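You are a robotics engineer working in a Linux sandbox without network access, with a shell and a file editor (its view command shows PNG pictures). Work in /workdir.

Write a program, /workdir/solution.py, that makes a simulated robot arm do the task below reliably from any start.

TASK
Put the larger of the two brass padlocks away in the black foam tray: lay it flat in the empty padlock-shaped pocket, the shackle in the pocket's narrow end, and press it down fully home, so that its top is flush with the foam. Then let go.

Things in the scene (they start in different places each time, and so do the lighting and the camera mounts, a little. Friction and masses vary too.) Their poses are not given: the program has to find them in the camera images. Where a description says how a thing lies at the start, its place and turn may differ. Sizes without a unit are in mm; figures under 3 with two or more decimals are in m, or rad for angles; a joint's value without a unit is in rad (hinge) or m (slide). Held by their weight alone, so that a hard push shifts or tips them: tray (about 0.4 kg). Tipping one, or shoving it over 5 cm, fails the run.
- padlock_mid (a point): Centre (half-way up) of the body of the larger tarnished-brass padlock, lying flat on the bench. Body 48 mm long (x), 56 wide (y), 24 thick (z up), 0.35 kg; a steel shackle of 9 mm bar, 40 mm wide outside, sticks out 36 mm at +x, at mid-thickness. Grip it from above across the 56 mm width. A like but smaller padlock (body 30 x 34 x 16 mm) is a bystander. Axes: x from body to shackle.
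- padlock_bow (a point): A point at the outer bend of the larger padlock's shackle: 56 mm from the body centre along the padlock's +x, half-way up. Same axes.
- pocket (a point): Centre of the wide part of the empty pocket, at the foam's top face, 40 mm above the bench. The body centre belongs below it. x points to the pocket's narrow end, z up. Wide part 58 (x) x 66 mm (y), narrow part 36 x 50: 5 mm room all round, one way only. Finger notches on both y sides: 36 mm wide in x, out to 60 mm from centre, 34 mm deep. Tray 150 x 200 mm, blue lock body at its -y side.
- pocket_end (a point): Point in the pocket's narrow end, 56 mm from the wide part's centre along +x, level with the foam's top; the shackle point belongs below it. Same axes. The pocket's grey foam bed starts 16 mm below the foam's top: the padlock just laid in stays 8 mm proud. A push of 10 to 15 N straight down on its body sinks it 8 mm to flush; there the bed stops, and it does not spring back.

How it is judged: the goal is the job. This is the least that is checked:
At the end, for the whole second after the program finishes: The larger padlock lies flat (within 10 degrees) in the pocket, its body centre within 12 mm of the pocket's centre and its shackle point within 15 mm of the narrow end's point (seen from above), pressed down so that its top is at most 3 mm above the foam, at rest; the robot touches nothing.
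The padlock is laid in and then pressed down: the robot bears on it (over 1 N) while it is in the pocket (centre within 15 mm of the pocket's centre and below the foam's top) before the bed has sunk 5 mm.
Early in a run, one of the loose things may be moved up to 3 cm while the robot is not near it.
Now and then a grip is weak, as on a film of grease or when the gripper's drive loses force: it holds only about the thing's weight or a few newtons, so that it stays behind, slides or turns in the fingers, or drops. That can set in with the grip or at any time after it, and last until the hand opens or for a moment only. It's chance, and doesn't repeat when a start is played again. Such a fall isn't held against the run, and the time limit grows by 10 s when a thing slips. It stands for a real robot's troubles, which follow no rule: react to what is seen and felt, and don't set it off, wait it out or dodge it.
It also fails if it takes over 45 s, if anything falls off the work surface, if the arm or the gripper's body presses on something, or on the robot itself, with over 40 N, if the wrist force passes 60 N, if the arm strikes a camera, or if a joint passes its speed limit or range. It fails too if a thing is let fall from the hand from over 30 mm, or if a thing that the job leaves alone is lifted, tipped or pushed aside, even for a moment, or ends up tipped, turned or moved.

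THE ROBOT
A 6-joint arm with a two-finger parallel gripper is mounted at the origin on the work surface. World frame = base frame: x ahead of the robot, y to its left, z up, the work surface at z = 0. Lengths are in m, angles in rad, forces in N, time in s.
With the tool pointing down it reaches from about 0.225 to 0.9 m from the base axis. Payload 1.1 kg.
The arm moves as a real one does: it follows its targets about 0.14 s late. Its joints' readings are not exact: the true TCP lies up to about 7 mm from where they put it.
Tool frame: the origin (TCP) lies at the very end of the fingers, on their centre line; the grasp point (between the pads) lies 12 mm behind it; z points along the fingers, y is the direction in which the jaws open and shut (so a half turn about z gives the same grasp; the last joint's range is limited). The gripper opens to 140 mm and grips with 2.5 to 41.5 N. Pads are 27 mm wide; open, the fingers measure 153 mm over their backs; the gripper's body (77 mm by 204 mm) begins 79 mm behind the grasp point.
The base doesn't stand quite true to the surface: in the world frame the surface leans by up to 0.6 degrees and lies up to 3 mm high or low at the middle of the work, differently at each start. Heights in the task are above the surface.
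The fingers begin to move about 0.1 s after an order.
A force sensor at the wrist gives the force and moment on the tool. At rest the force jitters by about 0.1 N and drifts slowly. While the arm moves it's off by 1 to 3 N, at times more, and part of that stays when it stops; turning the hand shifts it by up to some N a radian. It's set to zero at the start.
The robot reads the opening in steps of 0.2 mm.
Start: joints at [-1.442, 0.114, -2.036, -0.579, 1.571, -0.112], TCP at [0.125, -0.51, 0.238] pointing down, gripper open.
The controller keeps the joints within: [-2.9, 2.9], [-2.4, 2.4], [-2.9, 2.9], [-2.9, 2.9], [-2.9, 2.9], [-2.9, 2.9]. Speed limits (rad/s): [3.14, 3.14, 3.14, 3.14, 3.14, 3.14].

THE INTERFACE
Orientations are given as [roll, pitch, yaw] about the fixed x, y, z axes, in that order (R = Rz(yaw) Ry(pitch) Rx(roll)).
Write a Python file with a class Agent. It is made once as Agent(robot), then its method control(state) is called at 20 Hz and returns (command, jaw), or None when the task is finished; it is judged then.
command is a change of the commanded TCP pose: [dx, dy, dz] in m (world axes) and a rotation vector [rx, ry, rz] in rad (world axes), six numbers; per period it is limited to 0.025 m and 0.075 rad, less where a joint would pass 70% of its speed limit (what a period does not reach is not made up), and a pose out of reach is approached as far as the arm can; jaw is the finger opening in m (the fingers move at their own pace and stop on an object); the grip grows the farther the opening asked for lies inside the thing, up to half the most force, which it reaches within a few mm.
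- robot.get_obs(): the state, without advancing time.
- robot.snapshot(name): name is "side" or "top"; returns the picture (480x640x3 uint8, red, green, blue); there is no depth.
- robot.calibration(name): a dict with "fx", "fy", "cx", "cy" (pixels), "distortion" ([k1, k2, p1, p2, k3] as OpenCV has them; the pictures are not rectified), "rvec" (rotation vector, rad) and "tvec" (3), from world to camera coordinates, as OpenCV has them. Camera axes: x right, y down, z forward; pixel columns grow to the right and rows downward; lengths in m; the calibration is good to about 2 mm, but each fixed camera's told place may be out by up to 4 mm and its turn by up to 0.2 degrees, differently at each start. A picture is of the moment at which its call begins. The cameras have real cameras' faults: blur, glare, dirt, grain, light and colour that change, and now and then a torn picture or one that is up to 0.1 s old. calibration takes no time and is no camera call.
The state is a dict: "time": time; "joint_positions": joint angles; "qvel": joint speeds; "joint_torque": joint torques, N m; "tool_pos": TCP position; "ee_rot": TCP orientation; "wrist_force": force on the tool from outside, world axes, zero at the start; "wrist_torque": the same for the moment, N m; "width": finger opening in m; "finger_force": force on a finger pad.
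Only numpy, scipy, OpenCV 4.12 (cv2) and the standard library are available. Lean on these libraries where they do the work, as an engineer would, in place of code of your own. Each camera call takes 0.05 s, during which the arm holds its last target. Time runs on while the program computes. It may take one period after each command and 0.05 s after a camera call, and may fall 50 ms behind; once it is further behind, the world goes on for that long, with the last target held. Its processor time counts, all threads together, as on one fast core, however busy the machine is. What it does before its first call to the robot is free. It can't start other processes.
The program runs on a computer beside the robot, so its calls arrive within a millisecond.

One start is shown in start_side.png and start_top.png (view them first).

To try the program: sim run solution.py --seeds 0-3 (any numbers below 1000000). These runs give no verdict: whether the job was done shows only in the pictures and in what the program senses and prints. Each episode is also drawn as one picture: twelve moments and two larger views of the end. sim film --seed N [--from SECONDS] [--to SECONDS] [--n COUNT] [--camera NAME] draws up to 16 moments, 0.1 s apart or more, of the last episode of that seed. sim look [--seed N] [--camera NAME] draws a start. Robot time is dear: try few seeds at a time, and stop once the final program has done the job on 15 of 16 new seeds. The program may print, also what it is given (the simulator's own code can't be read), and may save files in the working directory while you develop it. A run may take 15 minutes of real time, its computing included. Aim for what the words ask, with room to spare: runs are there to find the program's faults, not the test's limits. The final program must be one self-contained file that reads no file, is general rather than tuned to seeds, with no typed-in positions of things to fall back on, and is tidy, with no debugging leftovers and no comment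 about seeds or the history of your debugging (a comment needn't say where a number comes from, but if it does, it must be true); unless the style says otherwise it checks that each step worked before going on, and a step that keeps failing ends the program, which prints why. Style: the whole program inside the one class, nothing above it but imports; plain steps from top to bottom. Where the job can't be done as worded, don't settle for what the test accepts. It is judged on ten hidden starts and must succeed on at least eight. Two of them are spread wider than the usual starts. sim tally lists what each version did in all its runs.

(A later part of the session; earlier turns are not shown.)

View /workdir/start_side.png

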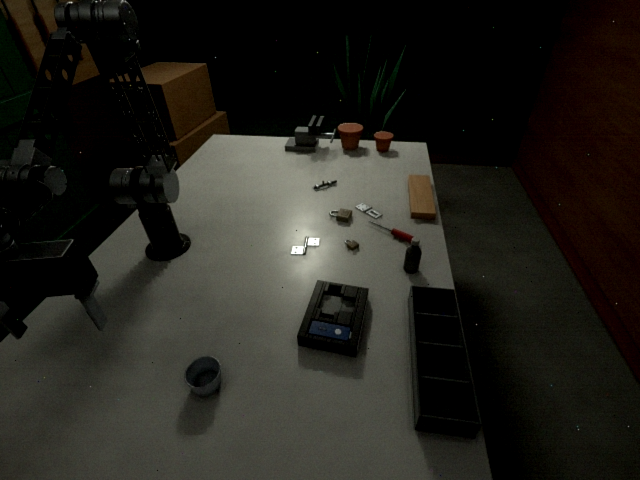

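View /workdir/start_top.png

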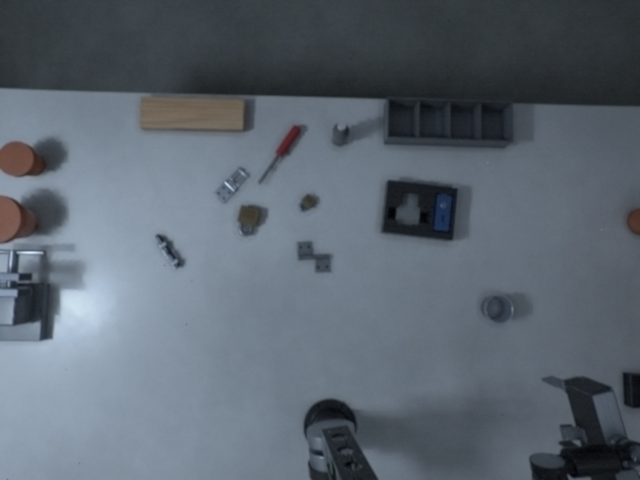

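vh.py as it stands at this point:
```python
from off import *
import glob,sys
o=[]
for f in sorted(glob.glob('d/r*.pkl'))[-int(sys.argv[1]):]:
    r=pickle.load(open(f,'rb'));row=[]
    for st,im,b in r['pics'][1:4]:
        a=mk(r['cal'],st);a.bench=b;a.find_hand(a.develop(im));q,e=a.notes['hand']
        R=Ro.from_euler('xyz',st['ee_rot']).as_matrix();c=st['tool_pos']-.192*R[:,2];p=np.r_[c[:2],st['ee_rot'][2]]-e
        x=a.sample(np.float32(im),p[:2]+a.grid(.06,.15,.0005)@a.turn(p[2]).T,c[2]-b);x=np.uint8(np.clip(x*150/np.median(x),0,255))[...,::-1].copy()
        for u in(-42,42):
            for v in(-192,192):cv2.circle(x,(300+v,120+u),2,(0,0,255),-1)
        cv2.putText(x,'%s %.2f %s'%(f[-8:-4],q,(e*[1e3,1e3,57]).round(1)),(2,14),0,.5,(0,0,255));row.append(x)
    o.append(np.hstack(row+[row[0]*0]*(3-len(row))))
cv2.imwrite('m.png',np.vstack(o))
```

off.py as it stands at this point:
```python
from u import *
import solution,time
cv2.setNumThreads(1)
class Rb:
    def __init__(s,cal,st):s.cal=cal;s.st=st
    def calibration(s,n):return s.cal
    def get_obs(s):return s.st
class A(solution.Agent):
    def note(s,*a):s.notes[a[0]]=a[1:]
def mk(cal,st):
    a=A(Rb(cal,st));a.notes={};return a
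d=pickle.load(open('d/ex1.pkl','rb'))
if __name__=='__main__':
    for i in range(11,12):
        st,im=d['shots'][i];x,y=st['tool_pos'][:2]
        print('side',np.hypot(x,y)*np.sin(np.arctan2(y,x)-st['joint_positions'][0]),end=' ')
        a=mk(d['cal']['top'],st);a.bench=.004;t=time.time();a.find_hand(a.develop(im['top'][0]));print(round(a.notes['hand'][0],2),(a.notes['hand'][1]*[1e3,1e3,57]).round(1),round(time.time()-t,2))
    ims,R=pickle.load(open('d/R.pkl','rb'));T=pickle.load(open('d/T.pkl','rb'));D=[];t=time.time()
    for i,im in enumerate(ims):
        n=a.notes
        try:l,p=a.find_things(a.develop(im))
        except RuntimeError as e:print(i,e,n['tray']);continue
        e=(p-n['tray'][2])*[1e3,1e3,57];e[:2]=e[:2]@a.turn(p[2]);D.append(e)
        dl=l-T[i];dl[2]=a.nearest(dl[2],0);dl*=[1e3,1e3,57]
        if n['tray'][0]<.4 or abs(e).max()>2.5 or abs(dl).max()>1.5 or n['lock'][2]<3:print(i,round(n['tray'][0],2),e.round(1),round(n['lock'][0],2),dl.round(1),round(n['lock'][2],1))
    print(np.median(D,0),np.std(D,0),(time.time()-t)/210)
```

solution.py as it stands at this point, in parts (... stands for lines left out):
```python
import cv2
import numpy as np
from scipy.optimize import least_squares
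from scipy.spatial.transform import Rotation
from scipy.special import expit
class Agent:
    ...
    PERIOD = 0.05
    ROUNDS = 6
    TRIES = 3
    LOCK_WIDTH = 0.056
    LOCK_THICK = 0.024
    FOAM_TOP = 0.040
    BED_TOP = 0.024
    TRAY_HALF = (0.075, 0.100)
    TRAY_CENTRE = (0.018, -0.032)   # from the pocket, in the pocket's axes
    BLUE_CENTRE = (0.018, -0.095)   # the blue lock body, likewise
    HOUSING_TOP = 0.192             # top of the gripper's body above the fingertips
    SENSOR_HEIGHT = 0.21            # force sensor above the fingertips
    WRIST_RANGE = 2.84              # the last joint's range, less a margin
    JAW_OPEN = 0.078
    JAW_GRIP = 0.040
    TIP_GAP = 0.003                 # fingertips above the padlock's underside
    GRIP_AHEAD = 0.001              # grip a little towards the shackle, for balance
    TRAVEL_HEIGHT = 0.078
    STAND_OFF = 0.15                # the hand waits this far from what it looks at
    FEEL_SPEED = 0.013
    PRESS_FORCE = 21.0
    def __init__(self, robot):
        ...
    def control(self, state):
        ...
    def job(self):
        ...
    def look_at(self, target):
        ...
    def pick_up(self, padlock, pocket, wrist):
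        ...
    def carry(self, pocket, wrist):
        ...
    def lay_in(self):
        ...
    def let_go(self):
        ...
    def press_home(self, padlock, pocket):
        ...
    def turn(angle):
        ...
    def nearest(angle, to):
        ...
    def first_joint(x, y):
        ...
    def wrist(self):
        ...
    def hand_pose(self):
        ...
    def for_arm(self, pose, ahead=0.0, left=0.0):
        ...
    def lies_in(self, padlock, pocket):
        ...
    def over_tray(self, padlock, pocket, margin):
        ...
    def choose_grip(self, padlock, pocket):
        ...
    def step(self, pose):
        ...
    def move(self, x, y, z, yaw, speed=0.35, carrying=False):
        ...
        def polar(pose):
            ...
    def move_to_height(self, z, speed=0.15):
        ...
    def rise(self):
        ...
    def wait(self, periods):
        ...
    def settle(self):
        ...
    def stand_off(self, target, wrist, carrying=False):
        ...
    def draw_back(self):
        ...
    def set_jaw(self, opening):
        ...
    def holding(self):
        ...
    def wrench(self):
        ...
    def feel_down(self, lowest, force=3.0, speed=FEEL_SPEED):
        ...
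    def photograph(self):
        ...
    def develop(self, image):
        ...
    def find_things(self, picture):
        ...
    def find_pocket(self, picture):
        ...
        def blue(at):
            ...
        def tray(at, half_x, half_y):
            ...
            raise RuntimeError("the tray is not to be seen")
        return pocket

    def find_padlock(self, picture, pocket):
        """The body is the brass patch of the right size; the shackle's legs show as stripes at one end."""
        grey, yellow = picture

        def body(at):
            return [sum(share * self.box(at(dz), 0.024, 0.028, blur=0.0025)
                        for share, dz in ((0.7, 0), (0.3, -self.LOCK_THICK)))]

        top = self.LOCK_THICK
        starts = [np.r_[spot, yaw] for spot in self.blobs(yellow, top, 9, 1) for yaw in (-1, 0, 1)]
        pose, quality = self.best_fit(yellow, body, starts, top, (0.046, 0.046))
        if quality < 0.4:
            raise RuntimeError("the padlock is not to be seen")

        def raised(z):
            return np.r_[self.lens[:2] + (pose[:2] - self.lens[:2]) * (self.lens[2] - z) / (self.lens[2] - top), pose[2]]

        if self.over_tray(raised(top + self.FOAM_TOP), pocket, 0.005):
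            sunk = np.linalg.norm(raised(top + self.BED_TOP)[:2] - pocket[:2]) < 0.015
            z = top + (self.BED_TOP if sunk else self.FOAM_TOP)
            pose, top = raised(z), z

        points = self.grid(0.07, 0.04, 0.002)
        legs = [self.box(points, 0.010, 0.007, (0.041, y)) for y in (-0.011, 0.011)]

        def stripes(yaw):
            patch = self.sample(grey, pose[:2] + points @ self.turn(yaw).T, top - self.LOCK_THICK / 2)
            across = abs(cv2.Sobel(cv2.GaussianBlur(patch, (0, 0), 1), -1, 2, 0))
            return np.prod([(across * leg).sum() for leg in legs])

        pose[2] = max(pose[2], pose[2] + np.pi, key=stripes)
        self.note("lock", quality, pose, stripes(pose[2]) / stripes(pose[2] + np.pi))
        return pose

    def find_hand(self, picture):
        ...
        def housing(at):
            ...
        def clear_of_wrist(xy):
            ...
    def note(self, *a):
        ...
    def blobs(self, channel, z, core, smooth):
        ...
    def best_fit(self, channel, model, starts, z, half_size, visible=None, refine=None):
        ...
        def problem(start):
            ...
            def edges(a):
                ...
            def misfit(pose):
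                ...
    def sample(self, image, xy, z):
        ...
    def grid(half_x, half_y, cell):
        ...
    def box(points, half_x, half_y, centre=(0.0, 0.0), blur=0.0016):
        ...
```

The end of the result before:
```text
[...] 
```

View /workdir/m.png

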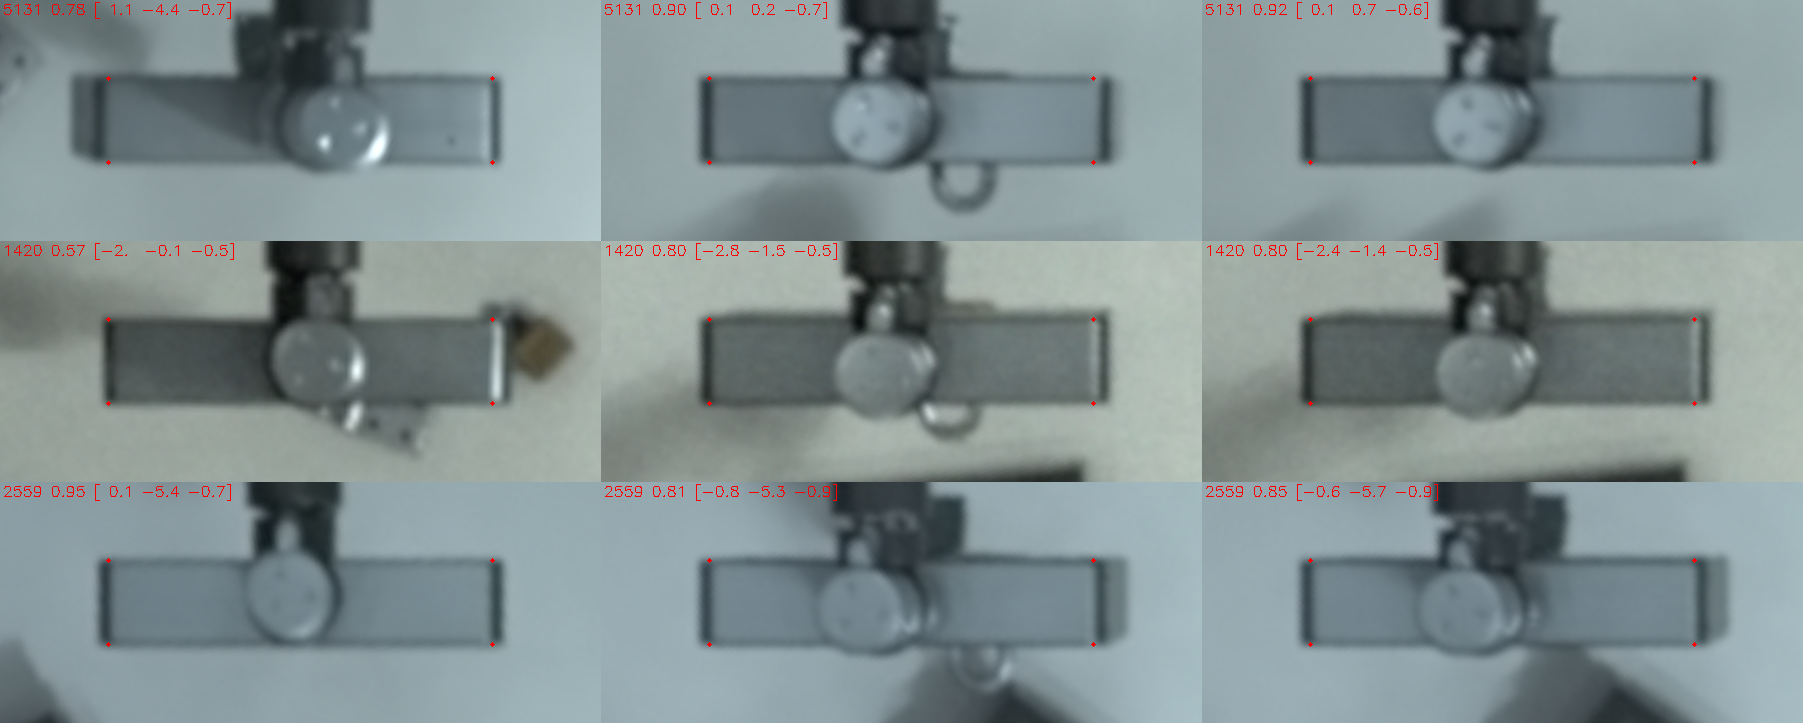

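```bash
cd /workdir; python3 - <<'E'
s=open('solution.py').read()
a=s.index("        def body(at):");b=s.index("        points = self.grid(0.07, 0.04, 0.002)")
s=s[:a]+'''        def fit_body(starts, top, wall):
            def body(at):
                return [0.7 * self.box(at(0), 0.024, 0.028, blur=0.0025) + 0.3 * self.box(at(-wall), 0.024, 0.028, blur=0.0025)]
            return self.best_fit(yellow, body, starts, top, (0.046, 0.046))

        top = self.LOCK_THICK
        starts = [np.r_[spot, yaw] for spot in self.blobs(yellow, top, 9, 1) for yaw in (-1, 0, 1)]
        pose, quality = fit_body(starts, top, self.LOCK_THICK)
        if quality < 0.4:
            raise RuntimeError("the padlock is not to be seen")

        def raised(by):
            """The same view of a padlock that lies higher up."""
            return np.r_[pose[:2] + (self.lens[:2] - pose[:2]) * by / (self.lens[2] - self.LOCK_THICK), pose[2]]

        if np.linalg.norm(raised(self.BED_TOP)[:2] - pocket[:2]) < 0.015:
            top += self.BED_TOP
            pose, _ = fit_body([raised(self.BED_TOP)], top, top - self.FOAM_TOP)
        elif self.over_tray(raised(self.FOAM_TOP), pocket, 0.005):
            top += self.FOAM_TOP
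            pose = raised(self.FOAM_TOP)

'''+s[b:]
open('solution.py','w').write(s)
E
cat solution.py wrap.txt > dev.py; for s in 117 172 108 192; do sim run dev.py --seeds $s; done
```

```text
seed 117: ran (30.55 s, 1.4 s of it while the program computed)
  peaks (forces smoothed over 0.04 s; joint_speed as a share of its limit): {'wrist_N': 24.77, 'joint_speed': 0.44}
  printed:
    0.0 tray 0.62 [ 623.6 -136.2  353.5] 
    0.0 lock 0.79 [538.1 384.4 208.2] 2080
    3.5 hand 0.51 [ 2.2 -7.5 -0.9]
    3.5 tray 0.63 [ 620.1 -153.5   -6.5] 
    3.5 lock 0.79 [538.2 384.7 209.2] 2697
    9.4 feel ('8.4', array([ 4., 41.])) w 78.0 f [-8.22 -5.59 11.83 -0.69  1.54  0.34]
    10.1 grip w 55.8 f 20.7 q6 -2.84
    14.3 hand 0.80 [-0.  -5.5 -0.7]
    14.3 tray 0.57 [ 620.1 -153.5  353.5] 
    19.4 feel ('23.1', array([20., 17.])) w 55.8 f [-1.26  0.62  3.22  0.21  0.16  0.02]
    21.7 hand 0.80 [-0.7 -5.2 -0.5]
    21.7 tray 0.49 [ 620.1 -153.5   -6.5] 
    21.7 lock 0.70 [ 618.1 -151.6   -6. ] 1334
    21.7 IN POCKET [-2.3  1.7] 0.5
    26.6 feel ('35.4', array([-7., -1.])) w 0.4 f [-4.410e+00  1.930e+00  2.478e+01  4.800e-01  1.150e+00 -2.000e-02]
    28.6 feel ('36.1', array([6., 2.])) w 0.4 f [-2.16  0.84  6.25  0.09  0.37 -0.03]
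    The padlock is in its pocket, flush with the foam.
    log 1799219501888322026
seed 117 drawn, picture: /workdir/pics/film_7_117.png
1 run
seed 172: ran (37.33 s, 2.38 s of it while the program computed)
  peaks (forces smoothed over 0.04 s; joint_speed as a share of its limit): {'wrist_N': 25.11, 'joint_speed': 0.44}
  printed:
    0.0 tray 0.53 [460.9 -16.6  -8.4] 
    0.0 lock 0.77 [637.7 209.6 187. ] 970
    3.4 hand 0.40 [ 0.6 -3.1 -1.3]
    3.4 tray 0.46 [463.9  -0.6  -8.7] 
    3.4 lock 0.78 [637.6 209.4 187.6] 1371
    9.8 feel ('3.3', array([ 3., 48.])) w 78.0 f [-9.33 -3.84 12.55 -0.29  1.91  0.36]
    10.3 grip w 60.2 f 19.1 q6 -2.84
    The jaws did not close on the padlock's width.
    12.7 hand 0.46 [ 1.6 -9.3 -0.9]
    12.7 tray 0.41 [463.4  -0.7  -8.6] 
    12.7 lock 0.75 [637.4 211.4 186.2] 782
    17.4 feel ('3.3', array([ 9., 36.])) w 78.0 f [-9.12 -3.67 12.85 -0.3   1.9   0.35]
    17.9 grip w 59.8 f 19.2 q6 -2.84
    21.7 hand 0.63 [ 0.7 -2.2 -1.3]
    21.7 tray 0.50 [464.1  -0.7  -8.6] 
    26.7 feel ('25.1', array([21.,  7.])) w 59.8 f [-1.4  -1.42  4.27 -0.12  0.27 -0.05]
    28.9 hand 0.65 [-0.6 -2.  -1.3]
    28.9 tray 0.42 [464.    1.3  -8.2] 
    28.9 lock 0.75 [ 4.615e+02 -3.000e-01 -1.900e+00] 1725
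    28.9 IN POCKET [-2.2 -1.9] 6.3
    33.4 feel ('38.6', array([-1., -1.])) w 0.4 f [-5.22  0.38 25.62  0.18  1.34 -0.04]
    35.3 feel ('39.2', array([ 15., -25.])) w 0.4 f [-3.15 -0.85  9.52 -0.15  0.7  -0.05]
    The padlock is in its pocket, flush with the foam.
    log 1799219526704523707
seed 172 drawn, picture: /workdir/pics/film_8_172.png
1 run
seed 108: ran (36.2 s, 2.3 s of it while the program computed)
  peaks (forces smoothed over 0.04 s; joint_speed as a share of its limit): {'wrist_N': 25.77, 'joint_speed': 0.45}
  printed:
    0.0 tray 0.65 [ 443.  -154.   353.3] 
    0.0 lock 0.73 [520.5  32.3  90.1] 29
    2.8 hand 0.57 [-1.9 -1.1 -0.9]
    2.8 tray 0.54 [ 443.  -154.   353.3] 
    2.8 lock 0.75 [498.   20.7  87.3] 46
    8.0 feel ('6.1', array([36., 18.])) w 78.0 f [-9.89 -0.11 15.67  0.09  1.41  0.02]
    8.5 grip w 56.0 f 20.7 q6 1.55
    The padlock slipped out of the grip.
    12.1 hand 0.60 [-1.2 -1.5 -1. ]
    12.1 tray 0.63 [ 443.  -154.1   -6.8] 
    12.1 lock 0.74 [489.1  21.7  88. ] 26
    17.3 feel ('4.3', array([-53.,  -0.])) w 78.0 f [-2.15  0.77 11.6   0.13  0.97 -0.05]
    17.8 grip w 56.2 f 20.6 q6 1.54
    20.5 hand 0.74 [ 0.1  3.7 -1.3]
    20.5 tray 0.62 [ 442.9 -154.1   -6.7] 
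    25.0 feel ('31.6', array([33., 36.])) w 55.8 f [-1.46 -0.01  5.29  0.28  0.08  0.03]
    27.2 hand 0.77 [-0.8  4.5 -1.3]
    27.2 tray 0.52 [ 442.9 -154.    -6.7] 
    27.2 lock 0.72 [ 445.3 -153.8   -8.2] 4224
    27.2 IN POCKET [2.3 0.4] -1.5
    32.3 feel ('33.4', array([-3.,  4.])) w 0.4 f [-5.650e+00  2.500e+00  2.568e+01  6.500e-01  1.220e+00 -1.000e-02]
    34.2 feel ('34.5', array([13.,  2.])) w 0.4 f [-2.61  0.36  8.49  0.15  0.54 -0.01]
    The padlock is in its pocket, flush with the foam.
    log 1799219557587837896
seed 108 drawn, picture: /workdir/pics/film_9_108.png
1 run
seed 192: ran (28.05 s, 1.75 s of it while the program computed)
  peaks (forces smoothed over 0.04 s; joint_speed as a share of its limit): {'wrist_N': 24.82, 'joint_speed': 0.6}
  printed:
    0.0 tray 0.58 [ 438.1 -251.2  341.6] 
    0.0 lock 0.79 [541.1 174.2 243.3] 208
    3.2 hand 0.92 [-0.5 -1.2 -0.8]
    3.2 tray 0.57 [ 460.4 -242.9  341.6] 
    3.2 lock 0.78 [541.2 174.3 243.6] 223
    8.9 feel ('6.1', array([-37.,  24.])) w 78.0 f [-9.12 -3.3  17.69 -0.4   2.4   0.19]
    9.4 grip w 56.0 f 20.7 q6 2.25
    12.1 hand 0.71 [-0.8  3.1 -0.9]
    12.1 tray 0.51 [ 460.2 -242.8  341.5] 
    17.1 feel ('24.0', array([-13.,  31.])) w 56.0 f [-0.52  0.17  4.55  0.24 -0.01  0.03]
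    19.4 hand 0.75 [ 0.1  6.  -1.1]
    19.4 tray 0.43 [ 460.2 -242.8  341.6] 
    19.4 lock 0.71 [ 458.8 -238.5  -17.9] 1744
    19.4 IN POCKET [-2.7  3.6] 0.5
    24.1 feel ('36.5', array([-8.,  2.])) w 0.4 f [-3.83  2.59 25.37  0.71  0.98 -0.03]
    26.1 feel ('37.2', array([-2.,  1.])) w 0.4 f [-2.13  0.91  8.5   0.26  0.49 -0.02]
    The padlock is in its pocket, flush with the foam.
    log 1799219590220820030
seed 192 drawn, picture: /workdir/pics/film_10_192.png
1 run
```

```bash
cd /workdir; python3 vh.py 4; sim film --seed 108 --from 8 --to 12 --n 12
```

View /workdir/m.png

```text
picture: /workdir/pics/part_0_108.png
```

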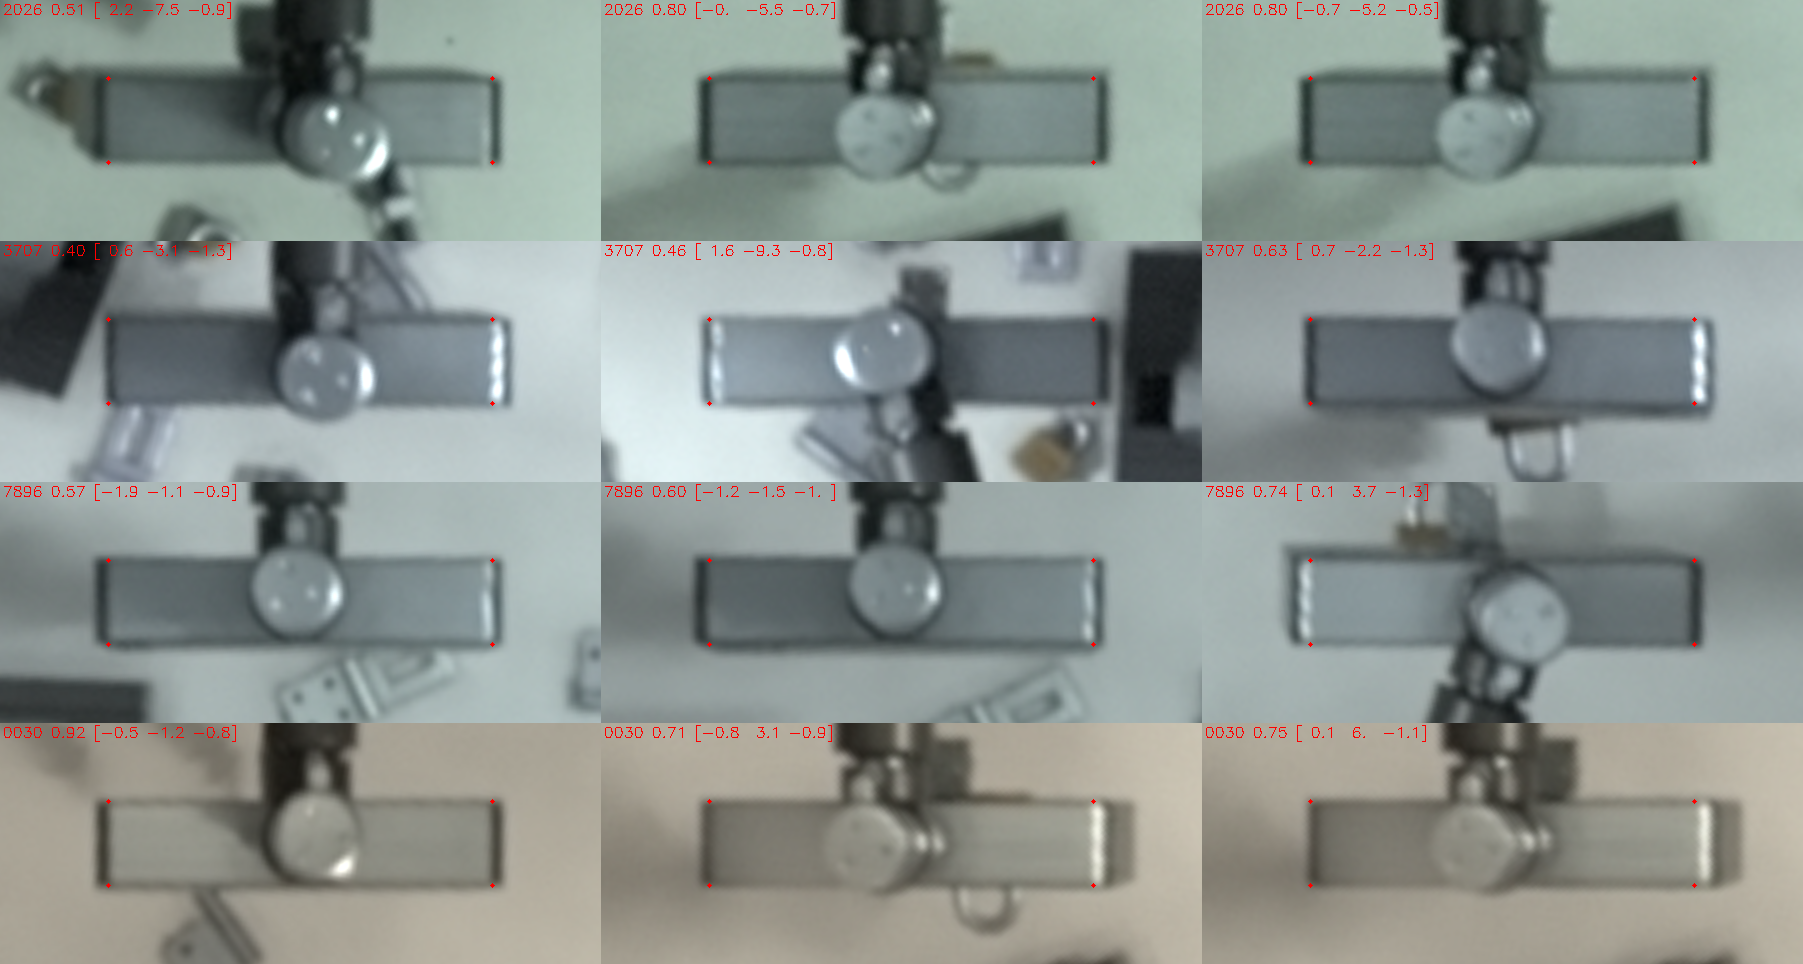

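View /workdir/pics/part_0_108.png

```bash
cd /workdir; sim tally; cat > lg.py <<'E'
from off import *
import glob,sys
r=pickle.load(open(glob.glob('d/r*%s.pkl'%sys.argv[1])[0],'rb'))
for s in r['log']:
    if float(sys.argv[2])<s['time']<float(sys.argv[3]) and round(s['time']*20)%int(sys.argv[4])==0:print('%.2f'%s['time'],(s['tool_pos']*1e3).round(1),s['ee_rot'][2].round(2),s['wrist_force'].round(1),s['wrist_torque'].round(2),'%.1f %.1f'%(s['width']*1e3,s['finger_force']))
o=[]
for st,im,b in r['pics']:o.append(cv2.resize(im[120:330,180:480,::-1],None,fx=2,fy=2,interpolation=cv2.INTER_CUBIC))
o+=[o[0]*0]*(-len(o)%3);cv2.imwrite('m2.png',np.vstack([np.hstack(o[i:i+3]) for i in range(0,len(o),3)]))
E
python3 lg.py 7896 8.2 10.2 2; python3 lg.py 7896 17 21 3
```

View /workdir/m2.png

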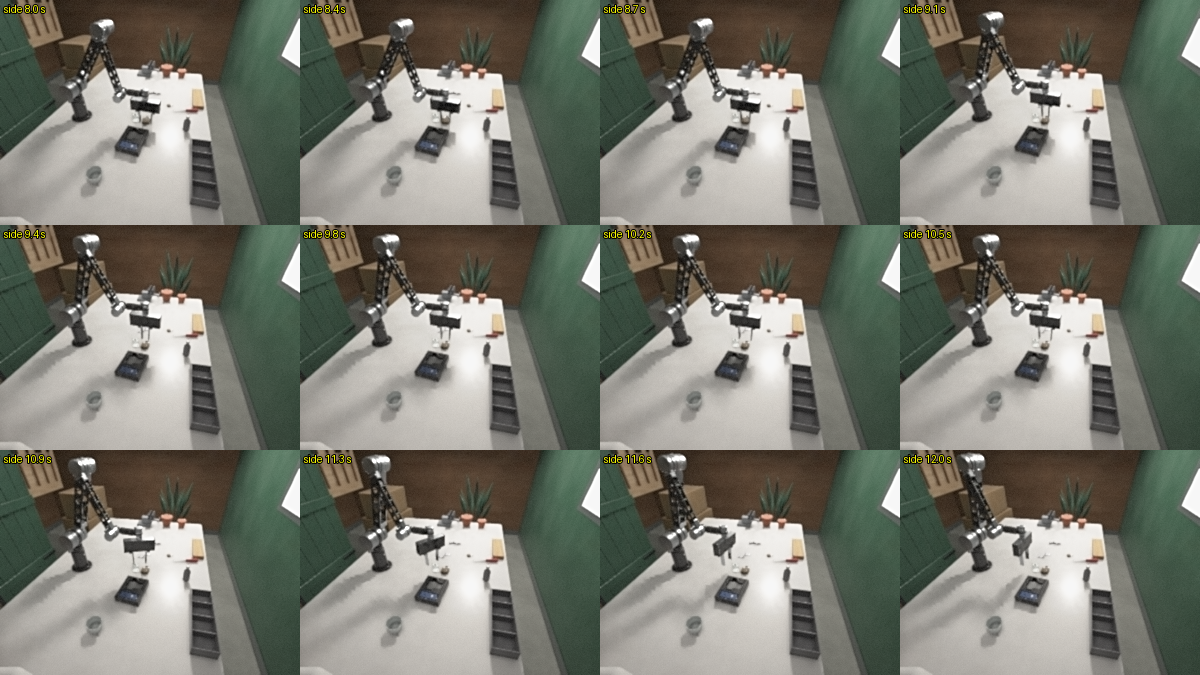

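```text
version 1, grab.py: 2 runs, on seeds 0-1; peak wrist force 0 N, highest fall 0 mm, largest shift of a thing to be left alone 0 mm
version 2, ex1.py: 1 runs, on seeds 1; peak wrist force 29 N, highest fall 0 mm, largest shift of a thing to be left alone 0 mm
version 3, dev.py: 3 runs, on seeds 0-2; peak wrist force 23 N, highest fall 0 mm, largest shift of a thing to be left alone 0 mm
version 4, dev.py: 4 runs, on seeds 108,117,172,192; peak wrist force 26 N, highest fall 0 mm, largest shift of a thing to be left alone 1 mm
The program as it stands hasn't run.
8.22 [496.1  18.7   8.2] -1.63 [0.7 0.2 0.4] [ 0.01 -0.    0.01] 73.3 0.0
8.28 [496.2  18.7   8.7] -1.63 [ 4.   0.  -4.2] [-0.14 -0.99  0.04] 64.5 3.1
8.32 [496.3  18.8   9. ] -1.63 [0.2 0.  0. ] [ 0.06 -0.21 -0.08] 56.0 20.7
8.38 [496.3  18.8   9. ] -1.63 [ 0.3 -0.3 -0.8] [-0.02 -0.13 -0.01] 56.0 20.7
8.43 [496.3  18.8   9. ] -1.63 [ 0.6 -0.5 -1.2] [ 0.   -0.19 -0.01] 56.0 20.7
8.47 [496.2  18.8   9. ] -1.63 [ 0.6 -0.  -1.1] [ 0.   -0.21  0.  ] 56.0 20.7
8.53 [496.3  18.7   9.1] -1.63 [ 0.6 -0.1 -1. ] [-0.01 -0.1  -0.01] 55.8 20.7
8.57 [496.3  18.7   9.1] -1.63 [ 0.7 -0.2 -2.1] [-0.01 -0.15 -0.01] 55.8 20.7
8.62 [496.   18.8   9.2] -1.63 [ 0.2 -0.3 -2.4] [ 0.01 -0.09 -0.  ] 55.8 20.7
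8.68 [495.8  18.8   9.9] -1.63 [-0.1  0.  -3.4] [ 0.01 -0.09  0.  ] 55.8 20.7
8.72 [495.6  18.8  11.8] -1.63 [ 0.3 -0.1 -2.9] [-0.01 -0.11  0.  ] 55.8 20.7
8.78 [495.5  18.8  15.3] -1.63 [ 0.4 -0.4 -2.5] [ 0.   -0.09 -0.  ] 55.8 20.7
8.82 [495.4  18.8  20.4] -1.63 [ 0.2 -0.5 -3.4] [0.01 0.03 0.02] 55.8 20.7
8.88 [495.5  18.8  26.9] -1.63 [ 0.8  0.6 -2.6] [ 0.01 -0.    0.01] 55.4 20.6
8.93 [496.6  18.7  34.6] -1.63 [0.4 0.5 0.3] [ 0.05 -0.03  0.  ] 46.1 0.0
8.97 [497.   18.7  42.4] -1.63 [-0.6 -0.  -0. ] [-0.02  0.    0.  ] 42.2 0.0
9.03 [497.2  18.7  50.1] -1.63 [-0.2 -0.2 -0.1] [-0.01 -0.01  0.  ] 40.8 0.0
9.07 [497.3  18.7  57.6] -1.63 [ 1.  -0.6 -1.2] [-0.   -0.01  0.  ] 40.2 0.0
9.12 [497.3  18.7  65. ] -1.63 [-0.   0.3 -0.3] [ 0.    0.01 -0.01] 40.0 0.0
9.18 [497.5  18.6  71.8] -1.63 [-0.2  0.5  1.1] [ 0.01  0.   -0.  ] 40.0 0.0
9.22 [497.8  18.6  77.6] -1.63 [ 0.  -0.1  0.8] [-0.    0.01  0.  ] 40.0 0.0
9.28 [497.9  18.6  81.7] -1.63 [-0.5  0.4  1.1] [-0.   -0.01 -0.  ] 40.0 0.0
9.32 [497.9  18.6  84. ] -1.63 [-0.4  0.9  1. ] [-0.01  0.   -0.  ] 40.0 0.0
9.38 [497.5  18.6  84.8] -1.63 [ 0.1 -0.3  0. ] [ 0.01 -0.01 -0.01] 40.0 0.0
9.43 [497.1  18.7  84.7] -1.63 [-0.3 -0.2 -0.3] [0.01 0.01 0.01] 40.0 0.0
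9.47 [496.8  18.7  84.5] -1.63 [ 0.2 -0.1 -0. ] [ 0.01 -0.   -0.  ] 40.0 0.0
9.53 [496.6  18.7  84.4] -1.63 [ 0.1 -0.2  0.1] [-0.01 -0.   -0.01] 40.0 0.0
9.57 [496.6  18.7  84.3] -1.63 [-0.  -0.3 -0.2] [ 0.01  0.   -0.01] 40.0 0.0
9.62 [496.5  18.7  84.3] -1.63 [ 0.1 -0.  -0.1] [-0.   -0.    0.01] 40.0 0.0
9.68 [496.5  18.7  84.3] -1.63 [-0.3  0.2  0. ] [-0.02 -0.01 -0.01] 40.0 0.0
9.72 [496.5  18.7  84.3] -1.63 [-0.2  0.1 -0.1] [ 0.    0.   -0.01] 40.0 0.0
9.78 [496.5  18.7  84.3] -1.63 [ 0.2 -0.  -0.4] [ 0.01  0.   -0.01] 44.7 0.0
9.82 [496.5  18.7  84.3] -1.63 [ 0.4 -0.1 -0. ] [ 0.01 -0.01  0.  ] 53.5 0.0
9.88 [496.5  18.7  84.3] -1.63 [ 0.2  0.1 -0.2] [-0.01 -0.    0.  ] 63.6 0.0
9.93 [496.5  18.7  84.3] -1.63 [ 0.3 -0.2 -0.2] [ 0.01 -0.02 -0.01] 72.7 0.0
9.97 [496.5  18.7  84.3] -1.63 [ 0.1 -0.2 -0.3] [ 0.   -0.01 -0.01] 76.0 0.0
10.03 [496.5  18.7  84.3] -1.63 [0.3 0.  0. ] [ 0.01 -0.01  0.01] 77.4 0.0
10.07 [496.5  18.7  84.3] -1.63 [ 0.1 -0.2 -0.2] [ 0.01  0.01 -0.  ] 77.8 0.0
10.12 [496.6  18.7  84.3] -1.63 [ 0.3 -0.  -0.1] [ 0.   -0.01 -0.01] 78.0 0.0
10.18 [496.5  18.7  84.3] -1.63 [ 0.2 -0.  -0.2] [0.01 0.   0.01] 78.0 0.0
17.11 [488.5  19.4  12.3] -1.62 [ 0.1  0.1 -0.2] [ 0.    0.01 -0.  ] 78.0 0.0
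17.26 [488.5  19.4  10.4] -1.62 [-1.5  0.1  6. ] [ 0.04  0.6  -0.02] 78.0 3.1
17.41 [489.1  19.4  10.7] -1.62 [0.7 0.  1.3] [-0.   -0.03  0.  ] 78.0 0.5
17.56 [488.4  19.4  12.4] -1.62 [0.5 0.1 0.2] [0.01 0.01 0.01] 73.3 0.0
17.71 [488.3  19.4  13. ] -1.62 [-0.2 -0.2 -0.3] [-0.   -0.03 -0.02] 56.2 20.6
17.86 [488.3  19.4  13. ] -1.62 [ 0.7 -0.  -1. ] [ 0.   -0.19  0.  ] 56.2 20.6
18.01 [487.2  19.5  13.5] -1.62 [ 0.2  0.1 -4. ] [0.   0.01 0.01] 56.2 20.5
18.16 [486.4  19.6  23.7] -1.62 [ 0.7 -0.1 -4.6] [-0.03 -0.04 -0.  ] 56.2 20.5
18.31 [486.5  19.6  44.7] -1.62 [-0.1  0.8 -3.7] [ 0.   -0.02  0.01] 56.2 20.5
18.46 [486.9  19.5  67.2] -1.62 [ 0.6 -1.1 -4.3] [-0.01 -0.01  0.01] 56.2 20.5
18.61 [487.7  19.5  84. ] -1.62 [-0.3  0.4 -3.5] [-0.01 -0.01 -0.01] 56.2 20.5
18.76 [487.6  19.4  87.7] -1.62 [-0.4  0.9 -3.8] [0.06 0.03 0.02] 56.2 20.5
18.91 [482.2  13.1  87.5] -1.69 [ 1.7  1.1 -4.1] [ 0.08 -0.09  0.  ] 56.2 20.5
19.06 [465.7  -4.1  87.3] -1.86 [ 2.3  0.7 -3.8] [ 0.05 -0.1   0.  ] 55.8 20.7
19.21 [445.1 -23.6  87.5] -2.06 [-0.5 -0.8 -3.7] [-0.03 -0.01  0.01] 55.8 20.7
19.36 [423.4 -41.5  87.6] -2.27 [ 0.6  0.  -3.3] [-0.03 -0.01  0.02] 55.8 20.7
19.51 [401.  -57.5  87.7] -2.48 [-0.3  1.1 -4.7] [-0.02  0.01 -0.01] 55.8 20.7
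19.66 [378.1 -71.6  87.7] -2.68 [ 1.3 -1.  -3.5] [-0.02  0.   -0.01] 55.8 20.7
19.81 [354.7 -83.7  87.8] -2.89 [ 0.1 -0.6 -2.8] [-0.01  0.02  0.  ] 55.8 20.7
19.96 [331.1 -93.9  87.9] -3.1 [-0.2 -0.7 -3.3] [-0.01  0.03 -0.01] 55.8 20.7
20.11 [ 310.7 -100.9   87.9] 3.01 [ 0.4 -1.9 -4.9] [-0.02  0.12 -0.01] 55.8 20.7
20.26 [ 302.7 -103.5   88. ] 2.94 [-0.9 -0.6 -4. ] [0.   0.09 0.01] 55.8 20.7
20.41 [ 302.1 -104.1   88.2] 2.93 [ 0.5 -0.3 -4. ] [ 0.01  0.03 -0.  ] 55.8 20.7
```

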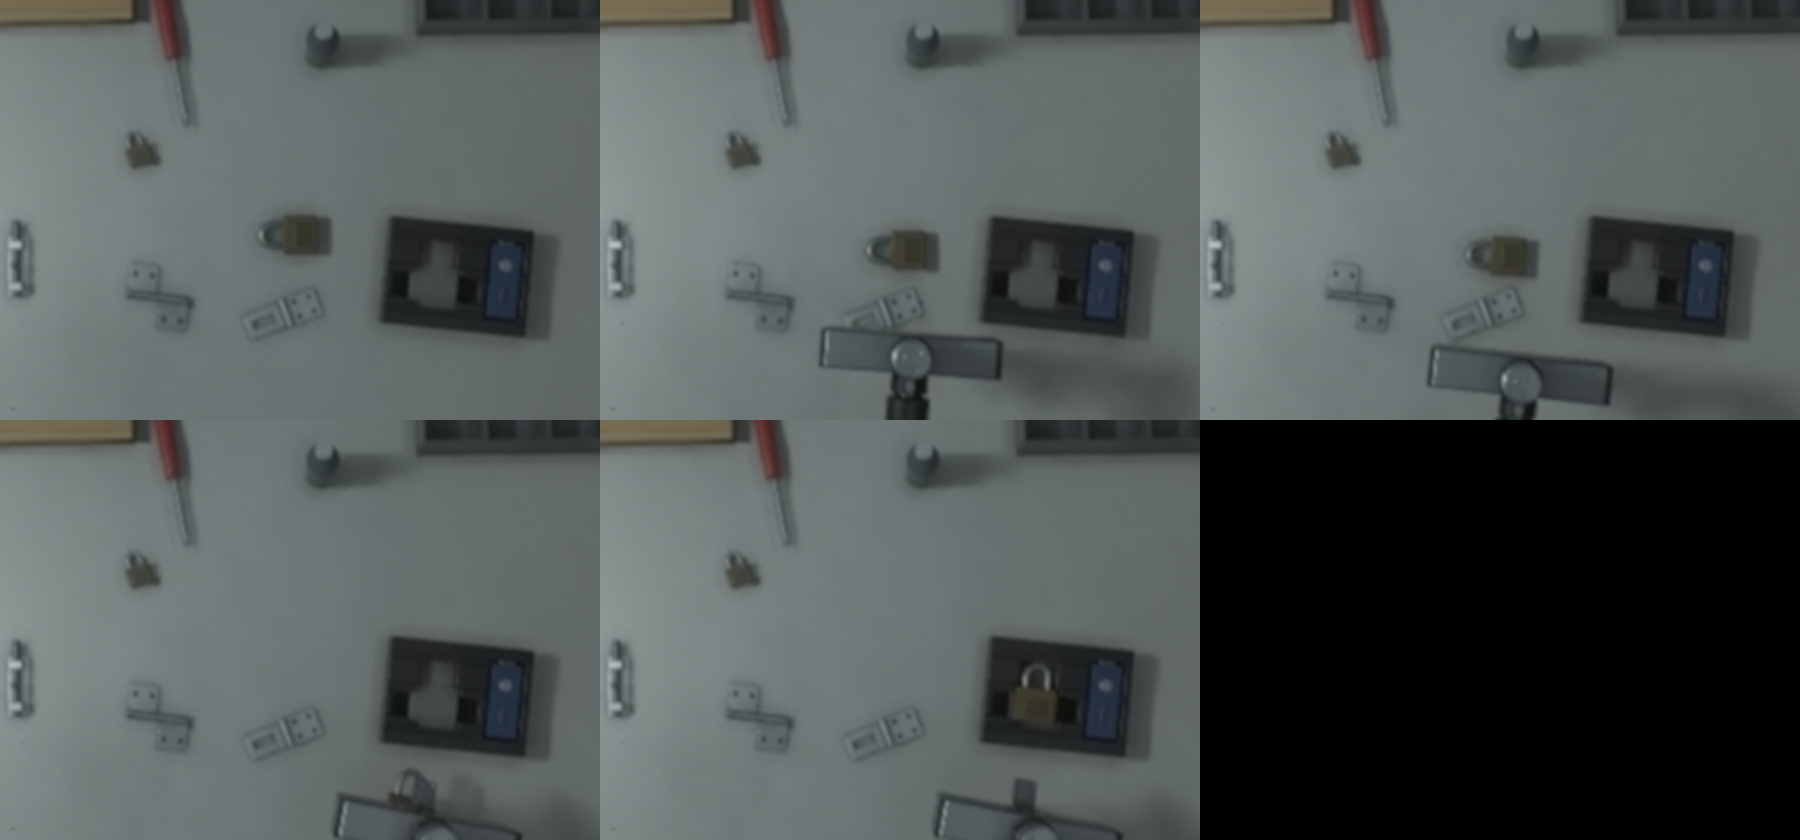

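```bash
cd /workdir; cat > cl.py <<'E'
from off import *
import glob,sys
for f in sorted(glob.glob('d/r*.pkl'))[-int(sys.argv[1]):]:
    L=pickle.load(open(f,'rb'))['log']
    for i in range(4,len(L)):
        if L[i]['finger_force']>15>L[i-1]['finger_force'] and .05<L[i]['width']<.063 and L[i-4]['width']>.07:
            print(f[-8:-4],(L[i]['tool_pos'][:2]*1e3).round(),round(L[i]['ee_rot'][2],2),*['| %.1f %.1f %s'%(s['width']*1e3,s['finger_force'],(s['wrist_force']-L[i-4]['wrist_force'])[:2].round(1)) for s in L[i-3:i+1]])
E
python3 cl.py 7
```

```text
5131 [479. 354.] -2.94 | 78.0 0.0 [0.1 0.8] | 73.3 0.0 [-0.1  0.5] | 64.5 0.0 [0.1 0.4] | 56.0 20.7 [-0.3  3.9]
1420 [576.  97.] -0.38 | 78.0 0.0 [ 0.4 -0.8] | 73.3 0.0 [ 0.4 -0.5] | 64.5 1.1 [-0.4 -5.3] | 56.0 20.7 [1.6 3. ]
2559 [534. -23.] -0.28 | 78.0 0.0 [ 0.3 -0.2] | 73.3 0.0 [-0.1 -0.1] | 64.5 0.0 [ 0.1 -0.1] | 55.8 20.8 [0.5 2.5]
2026 [541. 375.] -2.93 | 78.0 0.0 [ 0.1 -0.2] | 73.3 0.0 [ 0.1 -0.2] | 64.5 1.0 [-0.6  3.9] | 62.8 18.3 [-0.1 -0. ]
3707 [638. 203.] 3.06 | 78.0 0.0 [ 0.3 -0.6] | 73.3 0.0 [ 0.1 -0.6] | 64.5 1.0 [ 0.1 -4.2] | 60.2 19.1 [-0.7  0.6]
3707 [639. 201.] 3.06 | 78.0 0.0 [ 0.3 -0.4] | 73.3 0.0 [0.7 0.1] | 64.5 1.1 [1.9 4.2] | 59.8 19.2 [ 1.6 -1. ]
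7896 [496.  19.] -1.63 | 78.0 0.0 [0.2 0.3] | 73.3 0.0 [0.3 0.2] | 64.5 3.1 [3.6 0.1] | 56.0 20.7 [-0.2  0.1]
7896 [488.  19.] -1.62 | 78.0 0.0 [-0.2  0.1] | 73.3 0.0 [0.1 0.3] | 64.5 0.0 [-0.2  0.2] | 56.2 20.6 [-1.4 -0.1]
0030 [541. 170.] -2.05 | 78.0 0.0 [-0.4  0.3] | 73.3 0.0 [-0.2  0.1] | 64.5 0.0 [-0.4 -0.1] | 56.0 20.8 [0.6 0.9]
```

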